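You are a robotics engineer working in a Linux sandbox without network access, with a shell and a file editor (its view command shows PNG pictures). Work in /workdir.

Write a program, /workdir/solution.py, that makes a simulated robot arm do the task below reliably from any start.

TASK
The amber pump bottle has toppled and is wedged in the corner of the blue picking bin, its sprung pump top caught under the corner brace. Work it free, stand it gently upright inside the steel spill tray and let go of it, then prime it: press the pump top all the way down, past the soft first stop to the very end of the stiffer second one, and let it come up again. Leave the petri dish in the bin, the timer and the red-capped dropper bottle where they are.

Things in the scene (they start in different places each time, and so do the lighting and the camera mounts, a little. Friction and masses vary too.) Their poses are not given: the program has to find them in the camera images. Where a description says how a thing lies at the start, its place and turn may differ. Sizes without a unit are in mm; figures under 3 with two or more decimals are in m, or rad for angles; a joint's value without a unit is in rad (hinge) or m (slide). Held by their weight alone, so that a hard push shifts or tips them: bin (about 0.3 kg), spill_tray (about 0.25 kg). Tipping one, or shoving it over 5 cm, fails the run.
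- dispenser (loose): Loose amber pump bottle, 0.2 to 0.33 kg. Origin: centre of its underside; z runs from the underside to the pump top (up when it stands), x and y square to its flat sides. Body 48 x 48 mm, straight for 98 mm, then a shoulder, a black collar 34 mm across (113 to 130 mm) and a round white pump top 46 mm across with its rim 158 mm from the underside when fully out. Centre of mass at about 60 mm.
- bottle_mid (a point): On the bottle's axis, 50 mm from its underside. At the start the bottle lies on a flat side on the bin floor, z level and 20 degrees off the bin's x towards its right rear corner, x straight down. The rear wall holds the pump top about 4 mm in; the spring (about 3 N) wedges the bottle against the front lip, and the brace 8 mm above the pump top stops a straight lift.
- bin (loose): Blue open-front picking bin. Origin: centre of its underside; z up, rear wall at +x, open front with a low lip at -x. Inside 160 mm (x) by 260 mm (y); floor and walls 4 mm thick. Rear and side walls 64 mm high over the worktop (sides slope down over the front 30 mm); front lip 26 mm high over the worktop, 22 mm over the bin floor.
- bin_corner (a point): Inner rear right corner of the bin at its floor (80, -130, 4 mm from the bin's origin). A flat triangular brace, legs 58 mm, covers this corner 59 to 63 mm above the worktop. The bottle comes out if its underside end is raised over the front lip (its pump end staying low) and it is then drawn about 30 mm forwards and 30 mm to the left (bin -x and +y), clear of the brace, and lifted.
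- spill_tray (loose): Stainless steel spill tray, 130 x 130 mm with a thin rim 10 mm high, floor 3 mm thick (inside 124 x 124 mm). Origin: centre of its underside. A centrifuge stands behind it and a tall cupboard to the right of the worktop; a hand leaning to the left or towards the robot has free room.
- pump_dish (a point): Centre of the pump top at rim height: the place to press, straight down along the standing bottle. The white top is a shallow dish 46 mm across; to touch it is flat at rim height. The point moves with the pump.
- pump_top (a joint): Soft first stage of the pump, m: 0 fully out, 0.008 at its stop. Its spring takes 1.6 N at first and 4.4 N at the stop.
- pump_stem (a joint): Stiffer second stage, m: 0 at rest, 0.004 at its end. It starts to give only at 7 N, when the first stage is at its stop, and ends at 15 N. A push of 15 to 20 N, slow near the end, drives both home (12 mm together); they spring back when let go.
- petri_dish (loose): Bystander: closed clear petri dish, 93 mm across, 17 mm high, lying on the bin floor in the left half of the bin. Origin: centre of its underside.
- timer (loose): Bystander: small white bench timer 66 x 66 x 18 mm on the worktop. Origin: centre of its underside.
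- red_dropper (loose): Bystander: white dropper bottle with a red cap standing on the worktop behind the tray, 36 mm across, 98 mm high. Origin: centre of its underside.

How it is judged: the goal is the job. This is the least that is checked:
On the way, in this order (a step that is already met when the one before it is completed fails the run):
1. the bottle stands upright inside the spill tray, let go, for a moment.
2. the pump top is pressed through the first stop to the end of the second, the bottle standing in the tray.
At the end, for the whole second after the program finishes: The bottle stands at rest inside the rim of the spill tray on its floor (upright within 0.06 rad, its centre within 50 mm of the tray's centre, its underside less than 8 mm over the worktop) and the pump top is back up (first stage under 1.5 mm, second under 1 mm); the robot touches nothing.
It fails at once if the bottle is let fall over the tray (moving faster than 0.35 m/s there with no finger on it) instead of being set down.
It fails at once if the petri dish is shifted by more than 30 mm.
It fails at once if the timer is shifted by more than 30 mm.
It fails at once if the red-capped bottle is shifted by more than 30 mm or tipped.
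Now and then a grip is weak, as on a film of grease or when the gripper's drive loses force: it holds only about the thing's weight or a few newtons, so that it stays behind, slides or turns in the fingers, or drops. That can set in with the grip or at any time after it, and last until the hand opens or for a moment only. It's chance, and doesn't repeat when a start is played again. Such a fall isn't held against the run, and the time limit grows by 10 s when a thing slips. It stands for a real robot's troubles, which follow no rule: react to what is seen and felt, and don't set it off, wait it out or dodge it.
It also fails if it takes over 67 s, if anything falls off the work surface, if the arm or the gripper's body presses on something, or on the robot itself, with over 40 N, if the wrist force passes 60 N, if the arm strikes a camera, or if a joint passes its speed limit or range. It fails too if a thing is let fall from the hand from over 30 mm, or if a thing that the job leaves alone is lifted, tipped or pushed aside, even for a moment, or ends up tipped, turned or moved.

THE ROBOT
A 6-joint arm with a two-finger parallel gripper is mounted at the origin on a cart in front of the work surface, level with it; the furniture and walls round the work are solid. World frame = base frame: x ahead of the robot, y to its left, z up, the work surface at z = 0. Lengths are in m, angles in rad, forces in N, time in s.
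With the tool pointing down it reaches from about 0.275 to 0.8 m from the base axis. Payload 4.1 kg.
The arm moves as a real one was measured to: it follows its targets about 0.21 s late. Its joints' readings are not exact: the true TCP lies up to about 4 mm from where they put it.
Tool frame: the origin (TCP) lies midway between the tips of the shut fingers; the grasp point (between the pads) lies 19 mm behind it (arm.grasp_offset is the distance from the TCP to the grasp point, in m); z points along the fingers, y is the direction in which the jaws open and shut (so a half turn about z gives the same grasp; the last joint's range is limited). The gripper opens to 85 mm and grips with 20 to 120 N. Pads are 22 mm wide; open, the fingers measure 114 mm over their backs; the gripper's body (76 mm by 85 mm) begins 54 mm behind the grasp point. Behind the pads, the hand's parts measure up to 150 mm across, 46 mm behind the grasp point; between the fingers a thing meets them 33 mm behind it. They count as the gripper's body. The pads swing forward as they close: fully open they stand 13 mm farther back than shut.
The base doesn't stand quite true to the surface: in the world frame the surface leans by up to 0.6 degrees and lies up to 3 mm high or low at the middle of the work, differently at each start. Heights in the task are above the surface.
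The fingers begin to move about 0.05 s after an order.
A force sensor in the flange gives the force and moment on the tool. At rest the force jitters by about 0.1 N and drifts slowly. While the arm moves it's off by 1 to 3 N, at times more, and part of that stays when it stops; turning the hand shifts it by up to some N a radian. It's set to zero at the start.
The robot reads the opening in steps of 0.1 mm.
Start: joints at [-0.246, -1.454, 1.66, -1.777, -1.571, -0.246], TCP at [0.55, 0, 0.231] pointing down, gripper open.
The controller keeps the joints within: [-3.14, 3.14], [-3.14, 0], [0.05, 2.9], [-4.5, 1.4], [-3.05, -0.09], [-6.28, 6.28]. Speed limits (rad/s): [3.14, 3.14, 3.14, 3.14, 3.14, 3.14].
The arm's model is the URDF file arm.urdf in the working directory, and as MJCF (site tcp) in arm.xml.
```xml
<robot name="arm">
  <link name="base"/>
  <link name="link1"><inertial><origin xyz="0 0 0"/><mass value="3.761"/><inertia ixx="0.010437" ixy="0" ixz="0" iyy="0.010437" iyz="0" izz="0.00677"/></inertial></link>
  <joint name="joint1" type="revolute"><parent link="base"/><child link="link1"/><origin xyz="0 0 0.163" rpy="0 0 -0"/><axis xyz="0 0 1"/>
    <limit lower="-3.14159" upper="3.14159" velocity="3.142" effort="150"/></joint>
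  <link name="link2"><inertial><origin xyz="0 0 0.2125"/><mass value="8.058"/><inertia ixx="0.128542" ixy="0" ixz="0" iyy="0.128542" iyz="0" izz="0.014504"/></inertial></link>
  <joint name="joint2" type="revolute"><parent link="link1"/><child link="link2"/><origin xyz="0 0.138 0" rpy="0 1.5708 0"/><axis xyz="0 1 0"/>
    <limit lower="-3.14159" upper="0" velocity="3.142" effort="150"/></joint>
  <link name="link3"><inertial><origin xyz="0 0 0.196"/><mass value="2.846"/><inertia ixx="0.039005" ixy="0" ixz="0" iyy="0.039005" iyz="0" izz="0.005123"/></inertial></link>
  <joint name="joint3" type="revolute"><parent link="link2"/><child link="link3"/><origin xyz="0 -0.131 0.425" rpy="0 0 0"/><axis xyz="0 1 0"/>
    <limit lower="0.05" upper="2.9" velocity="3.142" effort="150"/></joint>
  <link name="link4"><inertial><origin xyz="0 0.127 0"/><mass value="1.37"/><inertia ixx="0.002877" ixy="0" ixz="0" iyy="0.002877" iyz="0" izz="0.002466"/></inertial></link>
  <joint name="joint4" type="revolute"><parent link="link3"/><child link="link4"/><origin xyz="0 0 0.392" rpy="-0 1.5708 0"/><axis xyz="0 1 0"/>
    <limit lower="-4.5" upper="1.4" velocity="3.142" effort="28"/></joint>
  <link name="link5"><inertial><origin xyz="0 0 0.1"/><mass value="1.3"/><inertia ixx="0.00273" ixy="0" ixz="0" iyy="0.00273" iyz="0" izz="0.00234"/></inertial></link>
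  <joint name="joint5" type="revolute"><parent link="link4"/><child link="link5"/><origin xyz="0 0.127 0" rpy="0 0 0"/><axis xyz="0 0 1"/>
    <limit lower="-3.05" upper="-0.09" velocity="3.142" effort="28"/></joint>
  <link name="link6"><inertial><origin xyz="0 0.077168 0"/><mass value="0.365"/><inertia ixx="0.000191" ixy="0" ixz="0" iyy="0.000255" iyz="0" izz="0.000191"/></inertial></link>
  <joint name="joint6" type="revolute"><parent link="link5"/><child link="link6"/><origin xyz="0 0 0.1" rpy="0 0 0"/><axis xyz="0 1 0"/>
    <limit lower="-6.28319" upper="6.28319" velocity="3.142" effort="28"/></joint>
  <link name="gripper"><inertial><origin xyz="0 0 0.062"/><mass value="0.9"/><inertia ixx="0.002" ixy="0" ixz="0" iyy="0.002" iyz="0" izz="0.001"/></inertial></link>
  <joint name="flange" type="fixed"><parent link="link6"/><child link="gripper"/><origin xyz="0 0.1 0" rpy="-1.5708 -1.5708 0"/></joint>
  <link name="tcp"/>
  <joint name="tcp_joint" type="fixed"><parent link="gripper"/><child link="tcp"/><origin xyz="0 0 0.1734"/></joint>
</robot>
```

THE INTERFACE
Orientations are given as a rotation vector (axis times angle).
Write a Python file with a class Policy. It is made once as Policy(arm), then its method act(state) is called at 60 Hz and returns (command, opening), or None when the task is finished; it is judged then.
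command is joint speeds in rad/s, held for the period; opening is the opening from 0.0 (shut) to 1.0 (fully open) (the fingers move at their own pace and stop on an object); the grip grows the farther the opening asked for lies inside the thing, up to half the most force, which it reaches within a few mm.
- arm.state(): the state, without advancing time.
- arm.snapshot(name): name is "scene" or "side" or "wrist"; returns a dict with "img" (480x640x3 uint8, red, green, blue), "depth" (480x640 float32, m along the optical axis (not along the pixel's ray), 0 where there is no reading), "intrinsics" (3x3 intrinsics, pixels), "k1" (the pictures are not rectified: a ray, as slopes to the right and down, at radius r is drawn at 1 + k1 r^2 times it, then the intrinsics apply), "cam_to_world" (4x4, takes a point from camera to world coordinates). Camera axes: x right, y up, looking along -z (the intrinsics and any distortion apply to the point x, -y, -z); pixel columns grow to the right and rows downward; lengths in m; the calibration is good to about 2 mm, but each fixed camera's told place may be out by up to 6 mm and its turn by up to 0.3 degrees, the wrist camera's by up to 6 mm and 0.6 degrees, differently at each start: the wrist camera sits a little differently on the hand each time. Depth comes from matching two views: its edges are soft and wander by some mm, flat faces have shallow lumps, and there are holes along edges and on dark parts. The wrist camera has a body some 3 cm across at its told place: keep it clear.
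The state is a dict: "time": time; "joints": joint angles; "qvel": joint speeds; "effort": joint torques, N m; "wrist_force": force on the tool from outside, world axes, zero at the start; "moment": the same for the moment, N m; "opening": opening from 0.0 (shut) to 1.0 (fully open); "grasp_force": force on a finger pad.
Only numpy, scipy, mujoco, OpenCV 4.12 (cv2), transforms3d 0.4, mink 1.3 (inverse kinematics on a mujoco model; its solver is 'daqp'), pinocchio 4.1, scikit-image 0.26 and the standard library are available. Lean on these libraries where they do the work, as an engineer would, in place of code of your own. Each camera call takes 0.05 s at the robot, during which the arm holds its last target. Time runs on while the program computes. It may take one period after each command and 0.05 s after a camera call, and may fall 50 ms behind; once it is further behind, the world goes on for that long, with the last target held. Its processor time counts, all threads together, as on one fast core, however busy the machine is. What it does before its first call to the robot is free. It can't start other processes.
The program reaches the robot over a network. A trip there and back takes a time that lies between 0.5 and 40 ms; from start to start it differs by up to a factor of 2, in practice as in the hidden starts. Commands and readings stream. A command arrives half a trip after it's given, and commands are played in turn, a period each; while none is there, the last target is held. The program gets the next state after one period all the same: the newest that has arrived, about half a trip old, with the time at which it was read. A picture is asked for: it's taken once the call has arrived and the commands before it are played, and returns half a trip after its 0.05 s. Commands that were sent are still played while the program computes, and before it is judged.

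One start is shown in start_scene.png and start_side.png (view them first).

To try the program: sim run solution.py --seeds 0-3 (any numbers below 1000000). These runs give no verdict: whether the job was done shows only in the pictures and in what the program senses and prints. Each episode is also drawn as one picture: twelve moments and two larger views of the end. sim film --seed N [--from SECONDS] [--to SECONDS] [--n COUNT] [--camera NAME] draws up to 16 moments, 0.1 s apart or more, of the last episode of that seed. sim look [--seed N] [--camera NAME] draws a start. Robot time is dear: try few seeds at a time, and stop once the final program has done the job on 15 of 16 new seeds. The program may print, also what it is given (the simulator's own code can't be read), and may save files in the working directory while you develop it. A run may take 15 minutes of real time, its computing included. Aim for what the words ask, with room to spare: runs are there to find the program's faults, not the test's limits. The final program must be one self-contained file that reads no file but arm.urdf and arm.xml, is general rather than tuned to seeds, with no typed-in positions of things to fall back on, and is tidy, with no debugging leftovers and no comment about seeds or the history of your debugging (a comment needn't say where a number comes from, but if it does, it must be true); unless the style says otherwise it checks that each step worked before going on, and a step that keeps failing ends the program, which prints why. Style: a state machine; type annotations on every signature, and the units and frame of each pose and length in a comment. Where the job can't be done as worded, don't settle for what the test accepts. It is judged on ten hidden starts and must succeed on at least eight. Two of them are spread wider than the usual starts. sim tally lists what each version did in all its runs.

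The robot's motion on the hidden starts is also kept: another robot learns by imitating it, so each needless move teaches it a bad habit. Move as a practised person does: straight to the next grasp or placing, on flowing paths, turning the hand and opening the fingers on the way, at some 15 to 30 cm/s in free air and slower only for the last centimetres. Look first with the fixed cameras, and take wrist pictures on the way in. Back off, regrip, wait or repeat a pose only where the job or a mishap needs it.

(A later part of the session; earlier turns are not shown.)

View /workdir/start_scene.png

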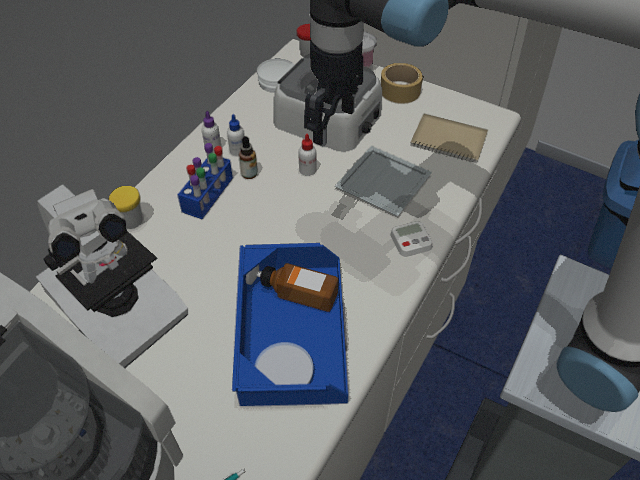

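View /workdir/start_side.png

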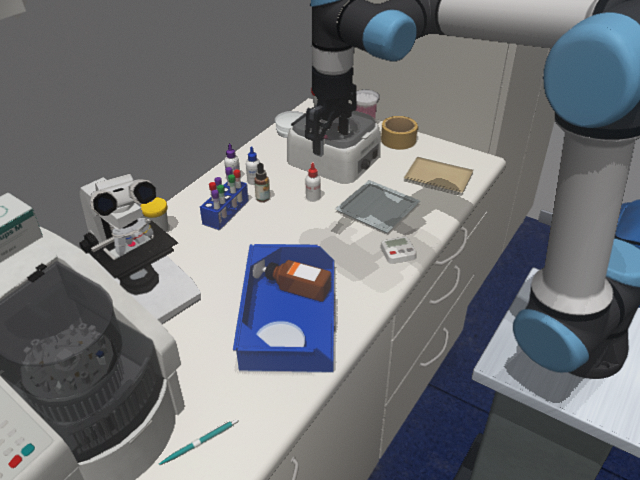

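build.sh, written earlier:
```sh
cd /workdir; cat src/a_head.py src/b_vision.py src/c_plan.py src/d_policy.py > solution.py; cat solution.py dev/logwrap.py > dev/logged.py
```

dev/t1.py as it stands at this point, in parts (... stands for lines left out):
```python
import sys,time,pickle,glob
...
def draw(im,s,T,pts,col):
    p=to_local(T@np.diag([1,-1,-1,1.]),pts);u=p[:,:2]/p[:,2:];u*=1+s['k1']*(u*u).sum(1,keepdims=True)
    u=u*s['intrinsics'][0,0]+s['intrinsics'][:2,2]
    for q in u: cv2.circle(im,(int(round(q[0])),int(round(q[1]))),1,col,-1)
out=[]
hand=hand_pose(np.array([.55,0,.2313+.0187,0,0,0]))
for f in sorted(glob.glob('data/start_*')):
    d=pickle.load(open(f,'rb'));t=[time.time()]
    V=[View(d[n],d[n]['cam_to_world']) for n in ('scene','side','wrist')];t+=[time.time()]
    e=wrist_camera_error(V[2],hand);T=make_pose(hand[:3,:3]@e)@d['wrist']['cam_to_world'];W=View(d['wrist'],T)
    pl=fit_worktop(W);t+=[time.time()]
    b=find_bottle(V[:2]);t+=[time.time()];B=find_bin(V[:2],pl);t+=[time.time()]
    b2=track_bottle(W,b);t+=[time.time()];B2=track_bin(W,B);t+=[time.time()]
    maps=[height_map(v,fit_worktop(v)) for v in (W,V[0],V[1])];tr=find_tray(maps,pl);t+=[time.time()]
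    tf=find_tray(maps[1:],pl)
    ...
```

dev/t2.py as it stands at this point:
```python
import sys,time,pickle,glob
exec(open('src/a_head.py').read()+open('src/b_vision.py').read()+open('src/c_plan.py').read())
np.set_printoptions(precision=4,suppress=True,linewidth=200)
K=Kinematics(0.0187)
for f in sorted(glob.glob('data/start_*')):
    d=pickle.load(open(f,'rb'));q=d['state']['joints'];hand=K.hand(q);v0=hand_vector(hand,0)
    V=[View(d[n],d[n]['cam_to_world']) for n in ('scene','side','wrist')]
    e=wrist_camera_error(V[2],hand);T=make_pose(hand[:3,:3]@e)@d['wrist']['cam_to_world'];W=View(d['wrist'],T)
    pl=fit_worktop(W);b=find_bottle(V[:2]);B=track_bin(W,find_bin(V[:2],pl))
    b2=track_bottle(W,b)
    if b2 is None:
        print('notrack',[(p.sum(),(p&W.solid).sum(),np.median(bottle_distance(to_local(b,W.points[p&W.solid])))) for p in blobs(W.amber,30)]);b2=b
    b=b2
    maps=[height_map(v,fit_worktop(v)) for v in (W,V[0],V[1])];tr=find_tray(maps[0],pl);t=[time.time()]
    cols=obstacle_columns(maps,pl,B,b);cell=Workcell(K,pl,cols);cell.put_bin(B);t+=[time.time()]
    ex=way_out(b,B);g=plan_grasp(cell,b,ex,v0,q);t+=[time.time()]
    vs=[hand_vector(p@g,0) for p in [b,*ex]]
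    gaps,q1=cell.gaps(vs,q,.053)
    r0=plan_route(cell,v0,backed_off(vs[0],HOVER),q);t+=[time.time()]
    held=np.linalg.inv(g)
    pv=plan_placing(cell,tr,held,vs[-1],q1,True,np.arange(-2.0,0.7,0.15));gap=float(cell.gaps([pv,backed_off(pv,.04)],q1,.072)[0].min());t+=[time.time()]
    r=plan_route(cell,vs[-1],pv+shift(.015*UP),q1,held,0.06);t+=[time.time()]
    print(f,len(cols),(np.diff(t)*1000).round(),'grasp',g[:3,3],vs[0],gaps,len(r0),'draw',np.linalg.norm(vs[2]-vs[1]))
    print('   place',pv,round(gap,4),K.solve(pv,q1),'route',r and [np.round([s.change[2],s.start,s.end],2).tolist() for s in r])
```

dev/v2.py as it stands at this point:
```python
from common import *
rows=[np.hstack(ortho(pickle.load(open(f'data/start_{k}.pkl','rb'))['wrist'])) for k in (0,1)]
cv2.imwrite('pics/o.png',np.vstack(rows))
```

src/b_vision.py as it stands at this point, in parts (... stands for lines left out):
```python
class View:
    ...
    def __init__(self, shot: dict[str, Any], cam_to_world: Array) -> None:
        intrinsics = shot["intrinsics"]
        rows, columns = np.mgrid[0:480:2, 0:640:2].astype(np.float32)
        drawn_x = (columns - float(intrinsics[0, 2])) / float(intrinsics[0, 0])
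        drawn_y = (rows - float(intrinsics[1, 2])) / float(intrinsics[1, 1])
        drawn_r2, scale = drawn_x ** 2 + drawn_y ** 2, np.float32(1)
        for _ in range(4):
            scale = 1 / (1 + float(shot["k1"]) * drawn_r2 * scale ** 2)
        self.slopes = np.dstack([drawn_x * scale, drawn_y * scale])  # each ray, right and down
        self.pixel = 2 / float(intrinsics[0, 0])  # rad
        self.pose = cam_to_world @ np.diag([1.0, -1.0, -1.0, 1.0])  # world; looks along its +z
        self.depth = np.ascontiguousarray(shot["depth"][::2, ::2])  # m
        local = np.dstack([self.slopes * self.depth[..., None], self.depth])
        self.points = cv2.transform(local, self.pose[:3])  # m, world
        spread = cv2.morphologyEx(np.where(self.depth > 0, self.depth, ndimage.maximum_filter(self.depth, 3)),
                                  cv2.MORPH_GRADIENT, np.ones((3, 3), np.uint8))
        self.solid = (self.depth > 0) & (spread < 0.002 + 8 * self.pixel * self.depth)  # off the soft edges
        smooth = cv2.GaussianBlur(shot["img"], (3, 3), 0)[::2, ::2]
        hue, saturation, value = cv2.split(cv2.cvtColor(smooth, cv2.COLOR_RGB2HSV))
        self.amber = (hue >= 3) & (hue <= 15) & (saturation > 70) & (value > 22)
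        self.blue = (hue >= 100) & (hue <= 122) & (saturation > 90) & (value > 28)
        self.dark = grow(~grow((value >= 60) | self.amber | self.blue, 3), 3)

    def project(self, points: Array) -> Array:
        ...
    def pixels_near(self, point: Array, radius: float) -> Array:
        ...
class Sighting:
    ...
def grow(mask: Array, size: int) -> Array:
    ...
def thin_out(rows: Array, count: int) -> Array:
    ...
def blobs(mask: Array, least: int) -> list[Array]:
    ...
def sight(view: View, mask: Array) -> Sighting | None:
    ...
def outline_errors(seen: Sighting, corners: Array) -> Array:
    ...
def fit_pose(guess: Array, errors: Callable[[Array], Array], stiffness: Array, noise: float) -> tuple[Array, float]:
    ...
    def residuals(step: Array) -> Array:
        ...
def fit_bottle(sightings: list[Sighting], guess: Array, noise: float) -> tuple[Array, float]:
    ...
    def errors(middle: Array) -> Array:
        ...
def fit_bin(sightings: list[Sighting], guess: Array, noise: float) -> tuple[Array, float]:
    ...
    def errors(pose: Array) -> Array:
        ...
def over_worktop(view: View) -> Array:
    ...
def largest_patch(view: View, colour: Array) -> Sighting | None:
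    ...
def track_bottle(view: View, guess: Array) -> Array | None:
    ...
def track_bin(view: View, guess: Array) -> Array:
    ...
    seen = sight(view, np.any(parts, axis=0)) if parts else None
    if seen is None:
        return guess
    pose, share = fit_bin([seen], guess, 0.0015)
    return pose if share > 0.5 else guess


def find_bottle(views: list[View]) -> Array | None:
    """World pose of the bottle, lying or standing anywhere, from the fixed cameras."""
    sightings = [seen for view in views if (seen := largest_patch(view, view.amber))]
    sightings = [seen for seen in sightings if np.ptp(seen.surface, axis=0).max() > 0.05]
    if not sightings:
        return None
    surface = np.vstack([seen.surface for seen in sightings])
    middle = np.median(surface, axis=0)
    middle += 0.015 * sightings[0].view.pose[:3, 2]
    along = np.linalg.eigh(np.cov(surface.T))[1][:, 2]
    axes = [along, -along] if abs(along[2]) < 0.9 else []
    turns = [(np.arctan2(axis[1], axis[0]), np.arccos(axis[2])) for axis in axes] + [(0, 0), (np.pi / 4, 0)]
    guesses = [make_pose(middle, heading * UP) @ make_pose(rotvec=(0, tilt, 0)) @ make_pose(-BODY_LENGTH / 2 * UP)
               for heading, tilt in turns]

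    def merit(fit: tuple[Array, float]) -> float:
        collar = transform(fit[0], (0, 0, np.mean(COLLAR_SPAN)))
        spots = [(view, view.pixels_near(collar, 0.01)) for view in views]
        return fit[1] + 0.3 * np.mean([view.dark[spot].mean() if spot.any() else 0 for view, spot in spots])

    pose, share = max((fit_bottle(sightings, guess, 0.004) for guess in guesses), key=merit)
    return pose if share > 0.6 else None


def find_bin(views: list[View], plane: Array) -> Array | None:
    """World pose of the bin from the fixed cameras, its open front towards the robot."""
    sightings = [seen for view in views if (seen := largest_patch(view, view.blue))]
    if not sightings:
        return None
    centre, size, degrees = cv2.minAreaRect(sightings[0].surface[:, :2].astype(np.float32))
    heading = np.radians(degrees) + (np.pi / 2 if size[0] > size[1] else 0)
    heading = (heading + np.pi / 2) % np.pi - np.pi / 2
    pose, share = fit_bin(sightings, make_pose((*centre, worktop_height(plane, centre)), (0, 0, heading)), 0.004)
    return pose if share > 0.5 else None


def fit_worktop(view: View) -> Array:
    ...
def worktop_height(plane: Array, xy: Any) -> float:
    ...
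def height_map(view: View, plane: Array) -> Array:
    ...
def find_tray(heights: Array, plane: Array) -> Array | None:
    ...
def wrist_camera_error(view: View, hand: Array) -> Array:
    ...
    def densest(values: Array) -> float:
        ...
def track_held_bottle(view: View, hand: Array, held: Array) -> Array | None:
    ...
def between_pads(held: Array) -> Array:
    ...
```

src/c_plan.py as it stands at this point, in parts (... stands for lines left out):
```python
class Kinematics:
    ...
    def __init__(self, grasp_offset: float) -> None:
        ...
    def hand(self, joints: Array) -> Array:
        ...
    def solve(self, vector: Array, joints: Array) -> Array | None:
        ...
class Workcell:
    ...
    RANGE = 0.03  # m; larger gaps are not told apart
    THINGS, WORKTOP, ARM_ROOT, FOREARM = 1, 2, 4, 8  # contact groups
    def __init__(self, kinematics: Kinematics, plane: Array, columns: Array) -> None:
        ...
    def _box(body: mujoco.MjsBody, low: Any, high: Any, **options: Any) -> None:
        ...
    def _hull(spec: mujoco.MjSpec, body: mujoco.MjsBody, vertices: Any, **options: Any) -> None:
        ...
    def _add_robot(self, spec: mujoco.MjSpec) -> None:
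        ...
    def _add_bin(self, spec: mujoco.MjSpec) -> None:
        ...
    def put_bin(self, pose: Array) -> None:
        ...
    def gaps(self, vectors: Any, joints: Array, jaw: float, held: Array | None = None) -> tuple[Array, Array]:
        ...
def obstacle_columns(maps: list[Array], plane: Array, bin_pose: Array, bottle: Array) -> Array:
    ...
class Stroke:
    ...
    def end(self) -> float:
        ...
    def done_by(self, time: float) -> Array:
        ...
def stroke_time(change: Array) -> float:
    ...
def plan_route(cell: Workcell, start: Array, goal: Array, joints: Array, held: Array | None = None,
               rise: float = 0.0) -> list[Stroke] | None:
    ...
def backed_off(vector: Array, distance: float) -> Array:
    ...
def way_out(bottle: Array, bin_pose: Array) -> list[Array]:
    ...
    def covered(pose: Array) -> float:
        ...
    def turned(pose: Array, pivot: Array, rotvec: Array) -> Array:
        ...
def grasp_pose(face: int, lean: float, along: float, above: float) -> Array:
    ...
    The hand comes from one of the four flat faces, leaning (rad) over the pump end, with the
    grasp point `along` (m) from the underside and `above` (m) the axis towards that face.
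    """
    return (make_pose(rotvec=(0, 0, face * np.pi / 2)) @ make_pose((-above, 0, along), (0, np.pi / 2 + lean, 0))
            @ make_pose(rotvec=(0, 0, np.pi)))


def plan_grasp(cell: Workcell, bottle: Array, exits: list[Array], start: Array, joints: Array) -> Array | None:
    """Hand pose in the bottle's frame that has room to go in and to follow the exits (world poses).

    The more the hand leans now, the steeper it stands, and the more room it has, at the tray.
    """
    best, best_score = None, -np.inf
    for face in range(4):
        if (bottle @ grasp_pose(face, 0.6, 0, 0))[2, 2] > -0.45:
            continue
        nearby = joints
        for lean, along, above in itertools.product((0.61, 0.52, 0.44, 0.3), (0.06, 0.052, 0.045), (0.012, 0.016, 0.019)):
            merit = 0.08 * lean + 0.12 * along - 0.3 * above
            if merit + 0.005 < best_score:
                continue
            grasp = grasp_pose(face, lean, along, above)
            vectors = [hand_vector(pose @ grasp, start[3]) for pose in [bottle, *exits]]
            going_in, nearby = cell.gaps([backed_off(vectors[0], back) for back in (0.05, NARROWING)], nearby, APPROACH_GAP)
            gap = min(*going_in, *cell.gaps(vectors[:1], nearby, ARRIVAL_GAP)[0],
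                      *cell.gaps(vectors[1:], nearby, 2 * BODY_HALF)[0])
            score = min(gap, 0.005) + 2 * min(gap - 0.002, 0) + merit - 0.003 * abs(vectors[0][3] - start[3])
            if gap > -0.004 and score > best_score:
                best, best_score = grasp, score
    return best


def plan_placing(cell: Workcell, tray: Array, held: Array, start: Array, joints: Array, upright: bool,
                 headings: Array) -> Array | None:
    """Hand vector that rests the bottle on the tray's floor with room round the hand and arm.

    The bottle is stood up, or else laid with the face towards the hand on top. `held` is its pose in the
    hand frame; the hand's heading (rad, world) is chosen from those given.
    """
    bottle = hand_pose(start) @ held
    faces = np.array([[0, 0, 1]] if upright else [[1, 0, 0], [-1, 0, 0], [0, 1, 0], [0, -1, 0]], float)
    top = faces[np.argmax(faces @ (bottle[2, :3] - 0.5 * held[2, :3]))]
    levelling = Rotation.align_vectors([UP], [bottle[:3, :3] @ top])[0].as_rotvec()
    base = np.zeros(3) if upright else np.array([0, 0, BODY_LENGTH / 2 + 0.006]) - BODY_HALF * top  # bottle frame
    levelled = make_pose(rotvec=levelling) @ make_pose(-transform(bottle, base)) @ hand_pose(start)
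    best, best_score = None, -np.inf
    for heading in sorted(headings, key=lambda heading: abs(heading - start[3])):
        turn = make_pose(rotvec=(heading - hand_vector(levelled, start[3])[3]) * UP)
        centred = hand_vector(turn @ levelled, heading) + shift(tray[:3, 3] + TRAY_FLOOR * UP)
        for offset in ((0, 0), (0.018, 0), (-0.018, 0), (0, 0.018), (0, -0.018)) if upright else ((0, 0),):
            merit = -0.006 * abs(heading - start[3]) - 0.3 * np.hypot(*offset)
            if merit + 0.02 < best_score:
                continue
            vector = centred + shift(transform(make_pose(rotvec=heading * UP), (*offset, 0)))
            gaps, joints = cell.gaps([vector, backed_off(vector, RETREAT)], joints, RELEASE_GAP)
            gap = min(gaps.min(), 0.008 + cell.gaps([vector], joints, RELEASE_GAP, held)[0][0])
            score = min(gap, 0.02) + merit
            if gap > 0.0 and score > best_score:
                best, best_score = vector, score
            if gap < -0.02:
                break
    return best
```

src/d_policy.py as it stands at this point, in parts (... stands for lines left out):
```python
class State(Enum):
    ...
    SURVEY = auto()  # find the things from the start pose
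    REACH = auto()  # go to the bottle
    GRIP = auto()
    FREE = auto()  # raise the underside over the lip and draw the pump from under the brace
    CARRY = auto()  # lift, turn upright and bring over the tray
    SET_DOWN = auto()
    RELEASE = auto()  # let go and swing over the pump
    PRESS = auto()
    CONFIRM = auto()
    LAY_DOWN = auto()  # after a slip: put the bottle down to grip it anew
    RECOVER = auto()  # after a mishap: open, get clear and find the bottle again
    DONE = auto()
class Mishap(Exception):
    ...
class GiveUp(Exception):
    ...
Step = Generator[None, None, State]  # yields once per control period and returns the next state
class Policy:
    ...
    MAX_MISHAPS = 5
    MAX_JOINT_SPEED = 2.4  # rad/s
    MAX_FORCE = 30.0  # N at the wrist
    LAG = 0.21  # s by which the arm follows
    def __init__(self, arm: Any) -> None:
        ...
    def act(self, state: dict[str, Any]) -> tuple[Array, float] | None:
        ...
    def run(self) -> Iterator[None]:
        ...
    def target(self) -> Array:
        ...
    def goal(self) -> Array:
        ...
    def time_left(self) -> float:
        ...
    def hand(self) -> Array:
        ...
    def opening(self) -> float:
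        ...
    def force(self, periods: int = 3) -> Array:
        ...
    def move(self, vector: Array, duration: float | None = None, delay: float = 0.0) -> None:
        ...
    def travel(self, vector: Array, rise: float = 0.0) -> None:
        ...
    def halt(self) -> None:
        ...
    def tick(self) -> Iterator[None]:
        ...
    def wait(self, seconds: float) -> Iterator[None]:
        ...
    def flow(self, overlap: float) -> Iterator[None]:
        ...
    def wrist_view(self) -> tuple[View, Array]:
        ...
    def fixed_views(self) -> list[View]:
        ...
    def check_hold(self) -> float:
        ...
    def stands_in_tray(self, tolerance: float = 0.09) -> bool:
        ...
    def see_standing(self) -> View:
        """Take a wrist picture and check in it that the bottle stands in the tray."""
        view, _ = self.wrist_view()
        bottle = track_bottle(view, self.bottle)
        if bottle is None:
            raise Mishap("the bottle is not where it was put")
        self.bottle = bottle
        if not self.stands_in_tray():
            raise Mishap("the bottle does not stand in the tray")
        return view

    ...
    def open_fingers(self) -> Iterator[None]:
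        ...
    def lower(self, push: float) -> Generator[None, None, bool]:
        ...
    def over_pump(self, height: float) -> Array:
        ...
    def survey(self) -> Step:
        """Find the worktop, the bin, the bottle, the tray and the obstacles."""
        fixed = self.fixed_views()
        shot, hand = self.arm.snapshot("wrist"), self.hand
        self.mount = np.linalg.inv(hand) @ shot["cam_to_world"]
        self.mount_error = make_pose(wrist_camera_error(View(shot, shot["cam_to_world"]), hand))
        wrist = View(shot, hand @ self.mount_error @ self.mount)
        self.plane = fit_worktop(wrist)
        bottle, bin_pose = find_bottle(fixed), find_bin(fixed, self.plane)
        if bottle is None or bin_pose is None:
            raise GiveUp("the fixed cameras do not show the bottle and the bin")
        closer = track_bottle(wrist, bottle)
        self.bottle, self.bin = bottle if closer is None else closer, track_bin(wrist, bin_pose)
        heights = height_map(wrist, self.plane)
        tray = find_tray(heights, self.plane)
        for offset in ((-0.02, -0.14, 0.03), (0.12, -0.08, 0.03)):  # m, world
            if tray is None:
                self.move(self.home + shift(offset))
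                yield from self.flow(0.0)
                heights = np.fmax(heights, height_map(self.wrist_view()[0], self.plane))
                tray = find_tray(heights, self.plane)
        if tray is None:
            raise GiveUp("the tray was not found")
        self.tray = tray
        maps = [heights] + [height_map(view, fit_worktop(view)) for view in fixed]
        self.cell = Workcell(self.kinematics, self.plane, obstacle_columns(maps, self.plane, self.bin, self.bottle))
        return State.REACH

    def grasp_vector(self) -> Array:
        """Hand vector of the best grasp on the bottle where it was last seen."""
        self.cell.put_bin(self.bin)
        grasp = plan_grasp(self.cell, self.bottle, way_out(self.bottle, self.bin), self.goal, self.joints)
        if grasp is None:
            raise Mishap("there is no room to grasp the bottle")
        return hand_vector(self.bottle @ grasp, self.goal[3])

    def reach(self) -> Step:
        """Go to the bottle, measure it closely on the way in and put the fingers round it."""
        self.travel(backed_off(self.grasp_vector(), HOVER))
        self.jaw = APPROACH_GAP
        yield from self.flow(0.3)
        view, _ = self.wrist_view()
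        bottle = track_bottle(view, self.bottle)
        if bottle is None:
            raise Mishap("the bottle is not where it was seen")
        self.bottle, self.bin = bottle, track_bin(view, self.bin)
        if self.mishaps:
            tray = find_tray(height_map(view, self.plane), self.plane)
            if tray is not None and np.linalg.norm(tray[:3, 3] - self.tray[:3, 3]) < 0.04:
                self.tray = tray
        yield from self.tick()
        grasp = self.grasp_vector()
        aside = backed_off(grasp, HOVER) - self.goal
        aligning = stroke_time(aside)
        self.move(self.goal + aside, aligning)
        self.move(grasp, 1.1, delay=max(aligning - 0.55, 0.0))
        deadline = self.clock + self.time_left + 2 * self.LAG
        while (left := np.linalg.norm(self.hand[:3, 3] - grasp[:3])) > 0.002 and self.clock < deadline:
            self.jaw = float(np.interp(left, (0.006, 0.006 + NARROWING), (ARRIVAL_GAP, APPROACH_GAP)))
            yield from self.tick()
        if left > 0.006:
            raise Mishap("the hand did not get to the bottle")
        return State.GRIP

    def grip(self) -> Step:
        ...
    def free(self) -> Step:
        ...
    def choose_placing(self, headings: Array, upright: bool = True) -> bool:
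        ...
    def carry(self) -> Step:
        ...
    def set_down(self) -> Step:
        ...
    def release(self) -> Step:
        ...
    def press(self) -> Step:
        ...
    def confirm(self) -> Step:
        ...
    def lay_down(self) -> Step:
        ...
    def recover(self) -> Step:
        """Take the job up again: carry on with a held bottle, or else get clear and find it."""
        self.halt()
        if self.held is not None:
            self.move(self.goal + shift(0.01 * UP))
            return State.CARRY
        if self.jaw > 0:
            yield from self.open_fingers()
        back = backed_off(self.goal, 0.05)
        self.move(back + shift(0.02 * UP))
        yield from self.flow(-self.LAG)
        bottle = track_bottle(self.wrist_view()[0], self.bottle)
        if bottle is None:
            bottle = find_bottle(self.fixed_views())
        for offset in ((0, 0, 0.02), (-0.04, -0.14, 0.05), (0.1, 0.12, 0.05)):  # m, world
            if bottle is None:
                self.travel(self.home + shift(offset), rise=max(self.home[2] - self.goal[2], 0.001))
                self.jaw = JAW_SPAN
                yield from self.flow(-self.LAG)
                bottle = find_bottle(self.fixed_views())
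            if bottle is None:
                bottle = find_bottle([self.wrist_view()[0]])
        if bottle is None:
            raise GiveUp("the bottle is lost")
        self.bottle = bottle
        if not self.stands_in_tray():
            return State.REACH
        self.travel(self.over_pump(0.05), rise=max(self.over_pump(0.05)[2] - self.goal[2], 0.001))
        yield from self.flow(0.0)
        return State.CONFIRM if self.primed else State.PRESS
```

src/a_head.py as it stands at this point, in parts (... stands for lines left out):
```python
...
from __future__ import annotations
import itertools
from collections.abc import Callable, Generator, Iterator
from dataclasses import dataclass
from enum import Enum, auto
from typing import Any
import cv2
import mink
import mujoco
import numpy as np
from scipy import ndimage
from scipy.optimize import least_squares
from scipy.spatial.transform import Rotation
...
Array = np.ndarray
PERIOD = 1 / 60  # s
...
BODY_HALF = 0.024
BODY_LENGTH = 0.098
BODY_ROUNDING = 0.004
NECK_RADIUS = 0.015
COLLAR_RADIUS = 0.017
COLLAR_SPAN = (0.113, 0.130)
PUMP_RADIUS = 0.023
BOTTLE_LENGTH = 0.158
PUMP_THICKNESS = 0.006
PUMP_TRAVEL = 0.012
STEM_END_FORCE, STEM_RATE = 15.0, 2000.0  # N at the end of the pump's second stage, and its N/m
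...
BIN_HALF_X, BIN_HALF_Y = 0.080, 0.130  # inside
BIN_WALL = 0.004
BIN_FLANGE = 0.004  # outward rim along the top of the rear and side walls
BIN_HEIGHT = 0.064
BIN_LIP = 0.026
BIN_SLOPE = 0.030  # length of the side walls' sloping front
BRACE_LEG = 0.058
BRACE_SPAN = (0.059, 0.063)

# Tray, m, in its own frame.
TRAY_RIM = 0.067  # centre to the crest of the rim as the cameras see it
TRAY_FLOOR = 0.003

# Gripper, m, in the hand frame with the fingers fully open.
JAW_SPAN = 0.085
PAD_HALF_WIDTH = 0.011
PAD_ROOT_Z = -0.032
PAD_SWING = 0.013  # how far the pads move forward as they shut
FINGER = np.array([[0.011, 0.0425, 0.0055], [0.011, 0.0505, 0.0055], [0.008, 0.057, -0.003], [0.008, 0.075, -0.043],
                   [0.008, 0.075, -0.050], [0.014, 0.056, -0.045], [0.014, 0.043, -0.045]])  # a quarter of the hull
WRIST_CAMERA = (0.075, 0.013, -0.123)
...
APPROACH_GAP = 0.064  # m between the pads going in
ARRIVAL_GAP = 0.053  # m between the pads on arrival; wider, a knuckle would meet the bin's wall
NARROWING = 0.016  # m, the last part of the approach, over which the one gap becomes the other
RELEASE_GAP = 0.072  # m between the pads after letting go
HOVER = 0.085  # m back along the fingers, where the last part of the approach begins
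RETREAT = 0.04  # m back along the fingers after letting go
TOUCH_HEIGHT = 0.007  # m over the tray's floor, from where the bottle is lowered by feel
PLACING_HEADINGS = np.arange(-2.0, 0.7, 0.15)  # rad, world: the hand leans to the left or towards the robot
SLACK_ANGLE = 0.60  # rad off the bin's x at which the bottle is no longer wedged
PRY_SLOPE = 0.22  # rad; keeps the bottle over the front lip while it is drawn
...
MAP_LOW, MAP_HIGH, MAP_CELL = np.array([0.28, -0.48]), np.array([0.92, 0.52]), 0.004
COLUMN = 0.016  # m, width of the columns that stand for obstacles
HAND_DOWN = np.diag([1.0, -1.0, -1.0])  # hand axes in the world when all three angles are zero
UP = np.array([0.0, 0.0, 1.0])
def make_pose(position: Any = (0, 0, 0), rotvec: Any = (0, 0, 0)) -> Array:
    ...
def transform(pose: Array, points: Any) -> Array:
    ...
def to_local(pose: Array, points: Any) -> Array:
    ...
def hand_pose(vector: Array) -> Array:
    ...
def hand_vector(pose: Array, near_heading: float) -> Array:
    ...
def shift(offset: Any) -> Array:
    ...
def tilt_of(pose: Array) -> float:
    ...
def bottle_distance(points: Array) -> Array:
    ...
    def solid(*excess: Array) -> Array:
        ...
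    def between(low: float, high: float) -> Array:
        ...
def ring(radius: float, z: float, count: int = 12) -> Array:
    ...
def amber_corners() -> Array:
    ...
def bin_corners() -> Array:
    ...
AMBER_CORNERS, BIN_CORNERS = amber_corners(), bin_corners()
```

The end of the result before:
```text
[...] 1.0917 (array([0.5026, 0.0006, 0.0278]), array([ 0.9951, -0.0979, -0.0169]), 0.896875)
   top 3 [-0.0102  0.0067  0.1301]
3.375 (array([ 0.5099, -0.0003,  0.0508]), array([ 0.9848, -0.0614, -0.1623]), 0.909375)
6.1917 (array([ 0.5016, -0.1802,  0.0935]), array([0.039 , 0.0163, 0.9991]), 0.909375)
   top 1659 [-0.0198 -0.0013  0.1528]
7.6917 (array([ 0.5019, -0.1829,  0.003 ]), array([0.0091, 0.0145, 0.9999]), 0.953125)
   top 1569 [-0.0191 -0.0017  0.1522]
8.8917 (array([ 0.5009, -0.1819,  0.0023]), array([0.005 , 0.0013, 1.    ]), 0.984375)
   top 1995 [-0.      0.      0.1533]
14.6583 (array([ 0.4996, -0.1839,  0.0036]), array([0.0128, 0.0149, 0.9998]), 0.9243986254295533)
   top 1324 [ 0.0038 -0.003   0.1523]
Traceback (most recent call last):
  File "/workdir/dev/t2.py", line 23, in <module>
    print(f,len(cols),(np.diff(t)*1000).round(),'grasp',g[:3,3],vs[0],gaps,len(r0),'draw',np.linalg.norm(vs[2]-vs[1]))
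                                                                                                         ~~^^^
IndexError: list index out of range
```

```bash
cd /workdir; OMP_NUM_THREADS=1 python dev/t1.py 2>&1 | sed 's/tray.*//' | tail -3; sed -i 's/tr=find_tray(maps,pl)/tr=find_tray(maps[0],pl)/; s/tf=find_tray(maps\[1:\],pl)/tf=None/' dev/t1.py;  OMP_NUM_THREADS=1 python dev/t1.py 2>&1 | sed 's/tray.*//'
```

```text
                                                                  ~~~~~~~~~^^^^^^^^^
  File "<string>", line 414, in find_
TypeError: '<' not supported between instances of 'list' and 'float'
data/start_0.pkl err [ 0.0036 -0.0032  0.0013] pl [-0.0065  0.0119  0.0032] -0.0003487319546059153 [14.  7. 99.  9. 18.  9. 51.]
  bottle [0.4117 0.1333 0.0312] [ 0.7303 -0.6826 -0.0271] bin [0.4929 0.1589 0.0019] [0.4942 0.1565 0.0019] 
  wrist  [0.4094 0.1326 0.0301] [ 0.757  -0.6533 -0.01  ] in bin [-0.072  -0.0508  0.0282] -21.257973687271775 [-0.9994 -0.0325 -0.0099]
data/start_1.pkl err [0.0025 0.0027 0.0006] pl [-0.0151 -0.0001  0.0075] -0.0007923974144602632 [12.  6. 96. 10. 15. 10. 53.]
  bottle [0.5081 0.0022 0.0263] [ 0.9923 -0.1189 -0.0346] bin [ 0.5625  0.0711 -0.001 ] [ 0.5584  0.0711 -0.0011] 
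  wrist  [0.504  0.0012 0.0278] [ 0.9953 -0.0954 -0.0185] in bin [-0.0712 -0.0527  0.0288] -21.05314829785703 [-0.9998 -0.0082 -0.0184]
data/start_2.pkl err [-0.0007 -0.0012 -0.0052] pl [-0.013  -0.0015  0.0086] 0.0014456546303528318 [ 12.   7. 103.  10.  31.   9.  56.]
  bottle [0.4439 0.1523 0.0334] [ 0.7487 -0.6613 -0.047 ] bin [0.5236 0.1841 0.0015] [0.5195 0.1848 0.0015] 
  wrist  [0.435  0.1543 0.0312] [ 0.7971 -0.6037 -0.0141] in bin [-0.0721 -0.0535  0.0298] -20.398828563228776 [-0.9998 -0.0149 -0.0139]
data/start_3.pkl err [-0.0038 -0.0026 -0.0037] pl [-0.003   0.0059 -0.0029] -0.004508342834999832 [ 11.   6. 103.  10.  22.   9.  55.]
  bottle [0.4587 0.1816 0.0305] [ 0.9499 -0.311  -0.0307] bin [ 0.5286  0.2367 -0.003 ] [ 0.5225  0.2401 -0.003 ] 
  wrist  [0.4543 0.1827 0.025 ] [ 0.9505 -0.3107 -0.0047] in bin [-0.0723 -0.0521  0.028 ] -22.381935466001195 [-0.9983  0.0586 -0.0041]
data/start_4.pkl err [ 0.0005 -0.0029  0.0033] pl [-0.0125  0.0028  0.0058] -0.0010544316375341919 [11.  7. 82.  9. 17.  9. 56.]
  bottle [0.4497 0.079  0.0369] [ 0.9892 -0.1342 -0.0581] bin [ 0.5087  0.1435 -0.0001] [ 0.4997  0.1465 -0.0001] 
  wrist  [0.443  0.0779 0.0292] [ 0.9914 -0.1291 -0.0196] in bin [-0.0721 -0.0523  0.0292] -21.89690912062909 [-0.9973  0.0714 -0.019 ]
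data/start_5.pkl err [ 0.0049 -0.0025 -0.0026] pl [-0.0019 -0.0135 -0.0036] -0.004643314093221347 [12.  6. 99.  8. 16.  9. 55.]
  bottle [0.4558 0.1774 0.0266] [ 0.5677 -0.8231 -0.0144] bin [ 0.541   0.1796 -0.007 ] [ 0.5377  0.179  -0.007 ] 
  wrist  [0.4485 0.1726 0.0216] [ 0.6038 -0.7971  0.003 ] in bin [-0.0714 -0.0539  0.0287] -19.88317516184798 [-0.9996 -0.0278  0.0026]
data/start_6.pkl err [-0.0018 -0.0007  0.0032] pl [ 0.0012 -0.0021 -0.0019] -0.0011841276555633077 [12.  7. 95.  8. 16.  8. 57.]
  bottle [0.4217 0.184  0.027 ] [ 0.9546 -0.2974 -0.0172] bin [ 0.4875  0.242  -0.0018] [ 0.4835  0.2445 -0.0018] 
  wrist  [0.4149 0.1845 0.0269] [ 0.9609 -0.2769 -0.004 ] in bin [-0.0737 -0.0537  0.0287] -21.19092076603176 [-0.9997  0.0251 -0.004 ]
data/start_7.pkl err [0.0034 0.0001 0.0026] pl [-0.0089 -0.0092  0.0056] 0.0007694897672344408 [ 12.   7. 102.  10.  14.  11.  56.]
  bottle [ 0.5689 -0.0734  0.0298] [-0.6563  0.7545 -0.0051] bin [0.5853 0.0235 0.0002] [0.5817 0.0184 0.0002] 
  wrist  [ 0.5697 -0.0742  0.029 ] [-0.7048  0.7094  0.0063] in bin [ 0.0288 -0.0889  0.0287] 160.15079640855996 [-0.9995  0.0299  0.0061]
```

```bash
cd /workdir; cat > dev/t5.py <<'E'
import sys,pickle,glob
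exec(open('solution.py').read())
np.set_printoptions(precision=2,suppress=True,linewidth=200)
out=[]
for f in sorted(glob.glob('data/start_*')):
    d=pickle.load(open(f,'rb'))
    V=[View(d[n],d[n]['cam_to_world']) for n in ('scene','side')]
    b=find_bottle(V)
    if b[0,2]<0: b=b@make_pose((0,0,.103),(np.pi,0,0))
    ss=[largest_patch(v,v.amber) for v in V]
    o=[]
    for g in (b,b@make_pose((0,0,.103),(np.pi,0,0))):
        p,sh=fit_bottle(ss,g,.004);o+=[round(sh,2),round(fit_bottle(ss,p,.002)[1],2)]
        for v,n in zip(V,('scene','side')):
            sp=v.pixels_near(transform(p,(0,0,.1215)),.01);o+=[round(float(v.dark[sp].mean()),2),np.median(d[n]['img'][::2,::2][sp],axis=0)]
    print(f,*o)
    for v,n in zip(V,('scene','side')):
        r,c=np.argwhere(v.pixels_near(transform(b,(0,0,.07)),.01)).mean(0).astype(int)*2
        out.append(cv2.resize(d[n]['img'][r-60:r+60,c-60:c+60,::-1],None,fx=2.5,fy=2.5,interpolation=cv2.INTER_CUBIC))
cv2.imwrite('pics/o.png',np.vstack([np.hstack(out[i:i+4]) for i in range(0,16,4)]))
E
python dev/t5.py
```

View /workdir/pics/o.png

```text
data/start_0.pkl 0.86 0.64 0.5 [51.5 52.  56. ] 0.44 [34. 30. 13.] 0.86 0.64 0.0 [ 57.5  79.5 105. ] 0.0 [46.  34.5 69.5]
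data/start_1.pkl 0.95 0.77 0.43 [32. 33. 28.] 0.0 [14.5 15.5 10.5] 0.94 0.72 0.0 [114.  114.5 108. ] 0.0 [43.  33.  81.5]
data/start_2.pkl 0.81 0.57 0.46 [52. 52. 54.] 0.0 [44. 35. 35.] 0.86 0.56 0.0 [65. 57. 75.] 0.0 [57. 43. 37.]
data/start_3.pkl 1.0 0.9 0.36 [68.  41.  28.5] 0.15 [34.  21.5 11.5] 0.98 0.85 0.0 [ 73. 100. 181.] 0.0 [27. 29. 59.]
data/start_4.pkl 0.99 0.9 0.23 [61.5 59.5 56. ] 0.26 [22. 16. 12.] 0.99 0.85 0.0 [148.5 148.5 152.5] 0.0 [27.5 30.5 65.5]
data/start_5.pkl 0.92 0.72 0.5 [33.5 31.  26. ] 0.0 [105.  61.  46.] 0.91 0.72 0.0 [38. 49. 88.] 0.0 [ 40.5  57.  112. ]
data/start_6.pkl 1.0 0.88 0.57 [24.5 26.  21.5] 0.1 [59.5 29.5 13.5] 0.99 0.8 0.0 [ 37.5  70.5 122. ] 0.0 [23. 36. 71.]
data/start_7.pkl 0.97 0.77 0.0 [27. 29. 29.] 0.0 [120.  56.  11.] 0.98 0.81 0.0 [44.  37.5 35.5] 0.0 [14.  26.5 61.5]
```

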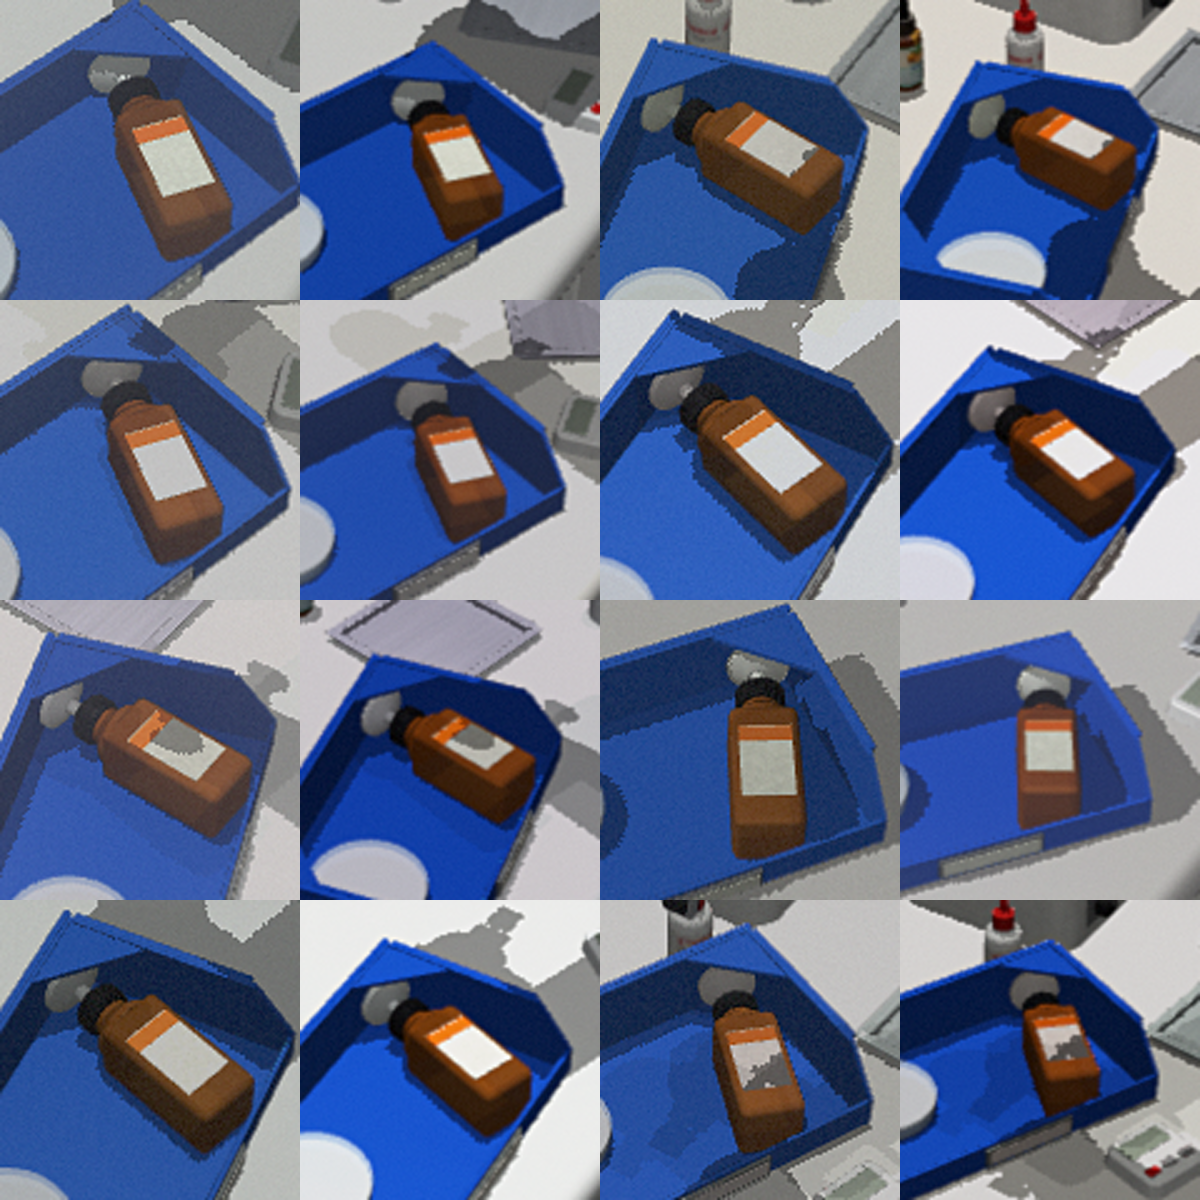

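```bash
cd /workdir; cat > dev/ed.py <<'E'
def sub(f,a,b):
    s=open(f).read(); assert a in s,(f,a); open(f,'w').write(s.replace(a,b))
def cut(f,a,b,new):
    s=open(f).read(); i=s.index(a); j=s.index(b,i) if b else len(s); open(f,'w').write(s[:i]+new+s[j:])
A,B,C,D=['/workdir/src/'+x for x in ('a_head.py','b_vision.py','c_plan.py','d_policy.py')]
E
python - <<'E'
exec(open('dev/ed.py').read())
sub(B,"""        self.dark = grow(~grow((value >= 60) | self.amber | self.blue, 3), 3)
""","""        self.dark = grow(~grow((value >= 60) | self.amber | self.blue, 3), 3)  # black, thin lines left out
        red, green, blue = cv2.split(shot["img"][::2, ::2].astype(np.int16))
        self.black = (green < 70) & (np.abs(red - blue) < 14)
""")
cut(B,"def find_bottle","def find_bin",'''def collar_shown(views: list[View], bottle: Array) -> float:
    """Share of black pixels round the place of the collar, for a world pose of the bottle."""
    collar = transform(bottle, (0, 0, COLLAR_SPAN[1] - 0.004))
    spots = [(view, view.pixels_near(collar, COLLAR_RADIUS)) for view in views]
    return float(np.mean([view.black[spot].mean() if spot.any() else 0 for view, spot in spots]))


def find_bottle(views: list[View], axis: Array | None = None) -> Array | None:
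    """World pose of the bottle anywhere on the worktop; its axis (world) may be known roughly."""
    sightings = [seen for view in views if (seen := largest_patch(view, view.amber))]
    sightings = [seen for seen in sightings if np.ptp(seen.surface, axis=0).max() > 0.05]
    if not sightings:
        return None
    surface = np.vstack([seen.surface for seen in sightings])
    middle = np.median(surface, axis=0) + 0.015 * sightings[0].view.pose[:3, 2]
    longest = np.linalg.eigh(np.cov(surface.T))[1][:, 2]
    axes = [axis] if axis is not None else [longest, -longest] if abs(longest[2]) < 0.9 else []
    turns = [(np.arctan2(way[1], way[0]), np.arccos(way[2])) for way in axes]
    if axis is None:
        turns += [(0, 0), (np.pi / 4, 0)]
    guesses = [make_pose(middle, heading * UP) @ make_pose(rotvec=(0, tilt, 0)) @ make_pose(-BODY_LENGTH / 2 * UP)
               for heading, tilt in turns]
    pose, share = max((fit_bottle(sightings, guess, 0.004) for guess in guesses),
                      key=lambda fit: fit[1] + collar_shown(views, fit[0]))
    return pose if share > 0.6 else None


def track_either_way(view: View, guess: Array) -> Array | None:
    """As track_bottle, for a guess that may have the bottle's ends swapped."""
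    swapped = guess @ make_pose((0, 0, BODY_LENGTH + 0.005), (np.pi, 0, 0))
    poses = [pose for way in (guess, swapped) if (pose := track_bottle(view, way)) is not None]
    return max(poses, key=lambda pose: collar_shown([view], pose), default=None)


def levelled(bottle: Array) -> Array:
    """A world pose of the bottle, with a face that is nearly level made so."""
    normal = bottle[:3, np.argmax(np.abs(bottle[2, :3]))]
    turn = np.cross(normal * np.sign(normal[2]), UP)
    middle = transform(bottle, BODY_LENGTH / 2 * UP)
    return make_pose(middle, turn) @ make_pose(-middle) @ bottle if np.linalg.norm(turn) < 0.09 else bottle


''')
sub(C,"levelled = make_pose(rotvec=levelling)","resting = make_pose(rotvec=levelling)");sub(C,"hand_vector(levelled,","hand_vector(resting,");sub(C,"turn @ levelled","turn @ resting")
cut(D,"        bottle, bin_pose = find_bottle(fixed)","        heights = height_map",'''        bin_pose = find_bin(fixed, self.plane)
        if bin_pose is None:
            raise GiveUp("the fixed cameras do not show the bin")
        bottle = find_bottle(fixed, bin_pose[:3, :3] @ [np.cos(WEDGE_ANGLE), np.sin(WEDGE_ANGLE), 0])
        if bottle is None:
            raise GiveUp("the fixed cameras do not show the bottle")
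        closer = track_bottle(wrist, bottle)
        self.bottle, self.bin = levelled(bottle if closer is None else closer), track_bin(wrist, bin_pose)
''')
sub(A,"BRACE_SPAN = (0.059, 0.063)\n","BRACE_SPAN = (0.059, 0.063)\nWEDGE_ANGLE = np.radians(-20)  # heading of the wedged bottle's axis\n")
sub(D,'''        bottle = track_bottle(view, self.bottle)
        if bottle is None:
            raise Mishap("the bottle is not where it was seen")
        self.bottle, self.bin = bottle,''','''        bottle = track_either_way(view, self.bottle) if self.mishaps else track_bottle(view, self.bottle)
        if bottle is None:
            raise Mishap("the bottle is not where it was seen")
        self.bottle, self.bin = levelled(bottle),''')
sub(D,'''            raise GiveUp("the bottle is lost")
        self.bottle = bottle''','''            raise GiveUp("the bottle is lost")
        self.bottle = levelled(bottle)''')
# the first plan only aims the approach
sub(D,'''    def grasp_vector(self) -> Array:
        """Hand vector of the best grasp on the bottle where it was last seen."""
        self.cell.put_bin(self.bin)
        grasp = plan_grasp(self.cell, self.bottle, way_out(self.bottle, self.bin), self.goal, self.joints)''','''    def grasp_vector(self, overlap: float) -> Array:
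        """Hand vector of the best grasp on the bottle as last seen, allowing an overlap (m) for errors."""
        self.cell.put_bin(self.bin)
        grasp = plan_grasp(self.cell, self.bottle, way_out(self.bottle, self.bin), self.goal, self.joints, overlap)''')
sub(D,"backed_off(self.grasp_vector(), HOVER)","backed_off(self.grasp_vector(0.02), HOVER)");sub(D,"self.grasp_vector()","self.grasp_vector(0.004)")
sub(C,"start: Array, joints: Array) -> Array | None:\n    \"\"\"Hand pose in","start: Array, joints: Array,\n               overlap: float) -> Array | None:\n    \"\"\"Hand pose in")
sub(C,"if gap > -0.004 and","if gap > -overlap and")
sub(C,"room it has, at the tray.\n","room it has, at the tray.\n    No grasp is taken whose model overlaps something by more than `overlap` (m).\n")
E
sh build.sh; sed -i 's/round(float(v.dark\[sp\].mean()),2),np.median(d\[n\]\[.img.\]\[::2,::2\]\[sp\],axis=0)/round(collar_shown([v],p),2)/; s/if b\[0,2\]<0: /if b[0,2]<0: print("FLIP");/' dev/t5.py; python dev/t5.py; sim run dev/logged.py --seeds 0-3
```

```text
data/start_0.pkl 0.86 0.64 0.45 0.38 0.86 0.64 0.03 0.03
data/start_1.pkl 0.95 0.77 0.55 0.34 0.94 0.72 0.0 0.02
data/start_2.pkl 0.81 0.57 0.43 0.35 0.86 0.56 0.08 0.03
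data/start_3.pkl 1.0 0.9 0.49 0.47 0.98 0.85 0.02 0.02
data/start_4.pkl 0.99 0.9 0.59 0.49 0.99 0.85 0.01 0.02
data/start_5.pkl 0.92 0.72 0.43 0.26 0.91 0.72 0.02 0.02
data/start_6.pkl 1.0 0.88 0.53 0.44 0.99 0.8 0.02 0.0
data/start_7.pkl 0.96 0.77 0.41 0.31 0.98 0.81 0.04 0.15
seed 0: stopped at 24.42 s: the program stopped with an error, or used up its computing time (24.42 s, 1.38 s of it while the program computed)
  peaks (forces smoothed over 0.04 s; joint_speed as a share of its limit): {'wrist_N': 11.38, 'joint_speed': 0.3}
  printed:
    Traceback (most recent call last):
      File "/workdir/dev/logged.py", line 1318, in act
        pickle.dump(s.log,open(f'/workdir/data/run_{k}.pkl','wb'))
        ~~~~~~~~~~~^^^^^^^^^^^^^^^^^^^^^^^^^^^^^^^^^^^^^^^^^^^^^^^
    OSError: [Errno 27] File too large
      hold 3.9 78.5 tilt 0.676 [0.0389 0.3315 0.0374]
    4.4 s, FREE: the bottle stayed behind
      hold 8.53 81.0 tilt 0.628 [0.0461 0.3367 0.0372]
    9.1 s, FREE: the bottle stayed behind
      hold 13.28 78.7 tilt 0.677 [0.0489 0.3436 0.0384]
    13.8 s, FREE: the bottle stayed behind
      hold 18.01 77.1 tilt 0.686 [0.0523 0.3463 0.037 ]
    18.6 s, FREE: the bottle stayed behind
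      hold 22.73 0.6 tilt 1.748 [0.0612 0.3538 0.0589]
      hold 23.91 75.4 tilt 0.757 [0.0541 0.3651 0.112 ]
    stopped in LAY_DOWN: there is no room to put the bottle down
    peak dF [('survey', 0), ('reach', 7), ('grip', 15), ('free', 19), ('recover', 2), ('reach', 3), ('grip', 14), ('free', 14), ('recover', 2), ('reach', 2), ('grip', 10), ('free', 13), ('recover', 2), ('reach', 2), ('grip', 10), ('free', 14), ('recover', 2), ('reach', 3), ('grip', 11), ('free', 14), ('carry', 3), ('lay_down', 0)]
    bin moved mm [ 2.7 -1.9] deg 0.9
    log 3 [('survey', 0.0), ('reach', 0.0), ('grip', 2.6), ('free', 2.9), ('recover', 4.4), ('reach', 5.3), ('grip', 7.3), ('free', 7.5), ('recover', 9.1), ('reach', 10.0), ('grip', 12.1), ('free', 12.3), ('recover', 13.8), ('reach', 14.7), ('grip', 16.8), ('free', 17.0), ('recover', 18.6), ('reach', 19.4), ('grip', 21.5), ('free', 21.7), ('carry', 22.8), ('lay_down', 23.9)] placing [ 0.504 -0.167  0.053 -1.1   -0.971 -0.   ]
seed 1: ran (14.69 s, 0.14 s of it while the program computed)
  peaks (forces smoothed over 0.04 s; joint_speed as a share of its limit): {'wrist_N': 20.23, 'joint_speed': 0.76}
  printed:
      hold 3.71 1.1 tilt 1.75 [0.007  0.2155 0.0536]
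      hold 4.89 0.1 tilt 1.701 [-0.0267  0.2222  0.124 ]
      hold 6.16 0.2 tilt 0.145 [0.0002 0.0175 0.0939]
      hold 7.44 0.1 tilt 0.005 [ 0.0002 -0.0005  0.0032]
    done at 13.1 s
    peak dF [('survey', 0), ('reach', 5), ('grip', 7), ('free', 12), ('carry', 9), ('set_down', 17), ('release', 14), ('press', 21), ('confirm', 21)]
    bin moved mm [ 1.7 -0.4] deg 0.4
    log 1 [('survey', 0.0), ('reach', 0.0), ('grip', 2.5), ('free', 2.7), ('carry', 3.8), ('set_down', 6.2), ('release', 7.4), ('press', 8.7), ('confirm', 12.0)] placing [ 0.484 -0.175  0.047 -0.35  -0.974 -0.   ]
seed 2: ran (7.21 s, 0.44 s of it while the program computed)
  peaks (forces smoothed over 0.04 s; joint_speed as a share of its limit): {'wrist_N': 8.6, 'joint_speed': 0.26}
  printed:
      hold 3.88 5.9 tilt 1.829 [0.1874 0.1725 0.0581]
      hold 5.33 75.9 tilt 0.614 [0.1893 0.1868 0.0988]
    stopped in LAY_DOWN: there is no room to put the bottle down
    peak dF [('survey', 0), ('reach', 5), ('grip', 13), ('free', 17), ('carry', 3), ('lay_down', 0)]
    bin moved mm [ 1.  -2.6] deg -0.1
    log 2 [('survey', 0.0), ('reach', 0.0), ('grip', 2.6), ('free', 2.9), ('carry', 4.2), ('lay_down', 5.3)] placing [ 0.519 -0.15   0.047 -0.95  -1.063  0.   ]
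seed 3: stopped at 27.32 s: the program stopped with an error, or used up its computing time (27.32 s, 1.22 s of it while the program computed)
  peaks (forces smoothed over 0.04 s; joint_speed as a share of its limit): {'wrist_N': 6.61, 'joint_speed': 0.26}
  printed:
    Traceback (most recent call last):
      File "/workdir/dev/logged.py", line 1318, in act
        pickle.dump(s.log,open(f'/workdir/data/run_{k}.pkl','wb'))
        ~~~~~~~~~~~^^^^^^^^^^^^^^^^^^^^^^^^^^^^^^^^^^^^^^^^^^^^^^^
    OSError: [Errno 27] File too large
      hold 3.89 13.4 tilt 1.776 [0.2712 0.009  0.0682]
    4.4 s, FREE: the bottle stayed behind
      hold 8.28 75.2 tilt 0.819 [0.2772 0.003  0.0466]
    8.7 s, FREE: the bottle stayed behind
      hold 12.88 86.3 tilt 0.64 [ 0.2759 -0.0006  0.0443]
    13.4 s, FREE: the bottle stayed behind
      hold 17.59 81.6 tilt 0.699 [0.2812 0.0008 0.0439]
    18.1 s, FREE: the bottle stayed behind
      hold 22.27 12.4 tilt 1.753 [0.2879 0.0025 0.068 ]
    22.8 s, FREE: the bottle stayed behind
      hold 26.7 88.5 tilt 0.617 [0.2814 0.0005 0.0445]
    27.2 s, FREE: the bottle stayed behind
    stopped: too many mishaps
    peak dF [('survey', 0), ('reach', 4), ('grip', 11), ('free', 15), ('recover', 3), ('reach', 2), ('grip', 12), ('free', 11), ('recover', 2), ('reach', 2), ('grip', 11), ('free', 11), ('recover', 3), ('reach', 2), ('grip', 13), ('free', 11), ('recover', 2), ('reach', 3), ('grip', 12), ('free', 11), ('recover', 2), ('reach', 3), ('grip', 13), ('free', 11)]
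    bin moved mm [ 1.7 -2.5] deg 0.5
    log 4 [('survey', 0.0), ('reach', 0.0), ('grip', 2.6), ('free', 2.9), ('recover', 4.4), ('reach', 5.3), ('grip', 7.0), ('free', 7.3), ('recover', 8.7), ('reach', 9.6), ('grip', 11.6), ('free', 11.9), ('recover', 13.4), ('reach', 14.3), ('grip', 16.4), ('free', 16.6), ('recover', 18.1), ('reach', 19.0), ('grip', 21.0), ('free', 21.3), ('recover', 22.8), ('reach', 23.7), ('grip', 25.5), ('free', 25.7)] placing [0. 0. 0. 0. 0. 0.]
seed 0 drawn, picture: /workdir/pics/film_13_0.png
seed 1 drawn, picture: /workdir/pics/film_13_1.png
seed 2 drawn, picture: /workdir/pics/film_13_2.png
seed 3 drawn, picture: /workdir/pics/film_13_3.png
4 run
```

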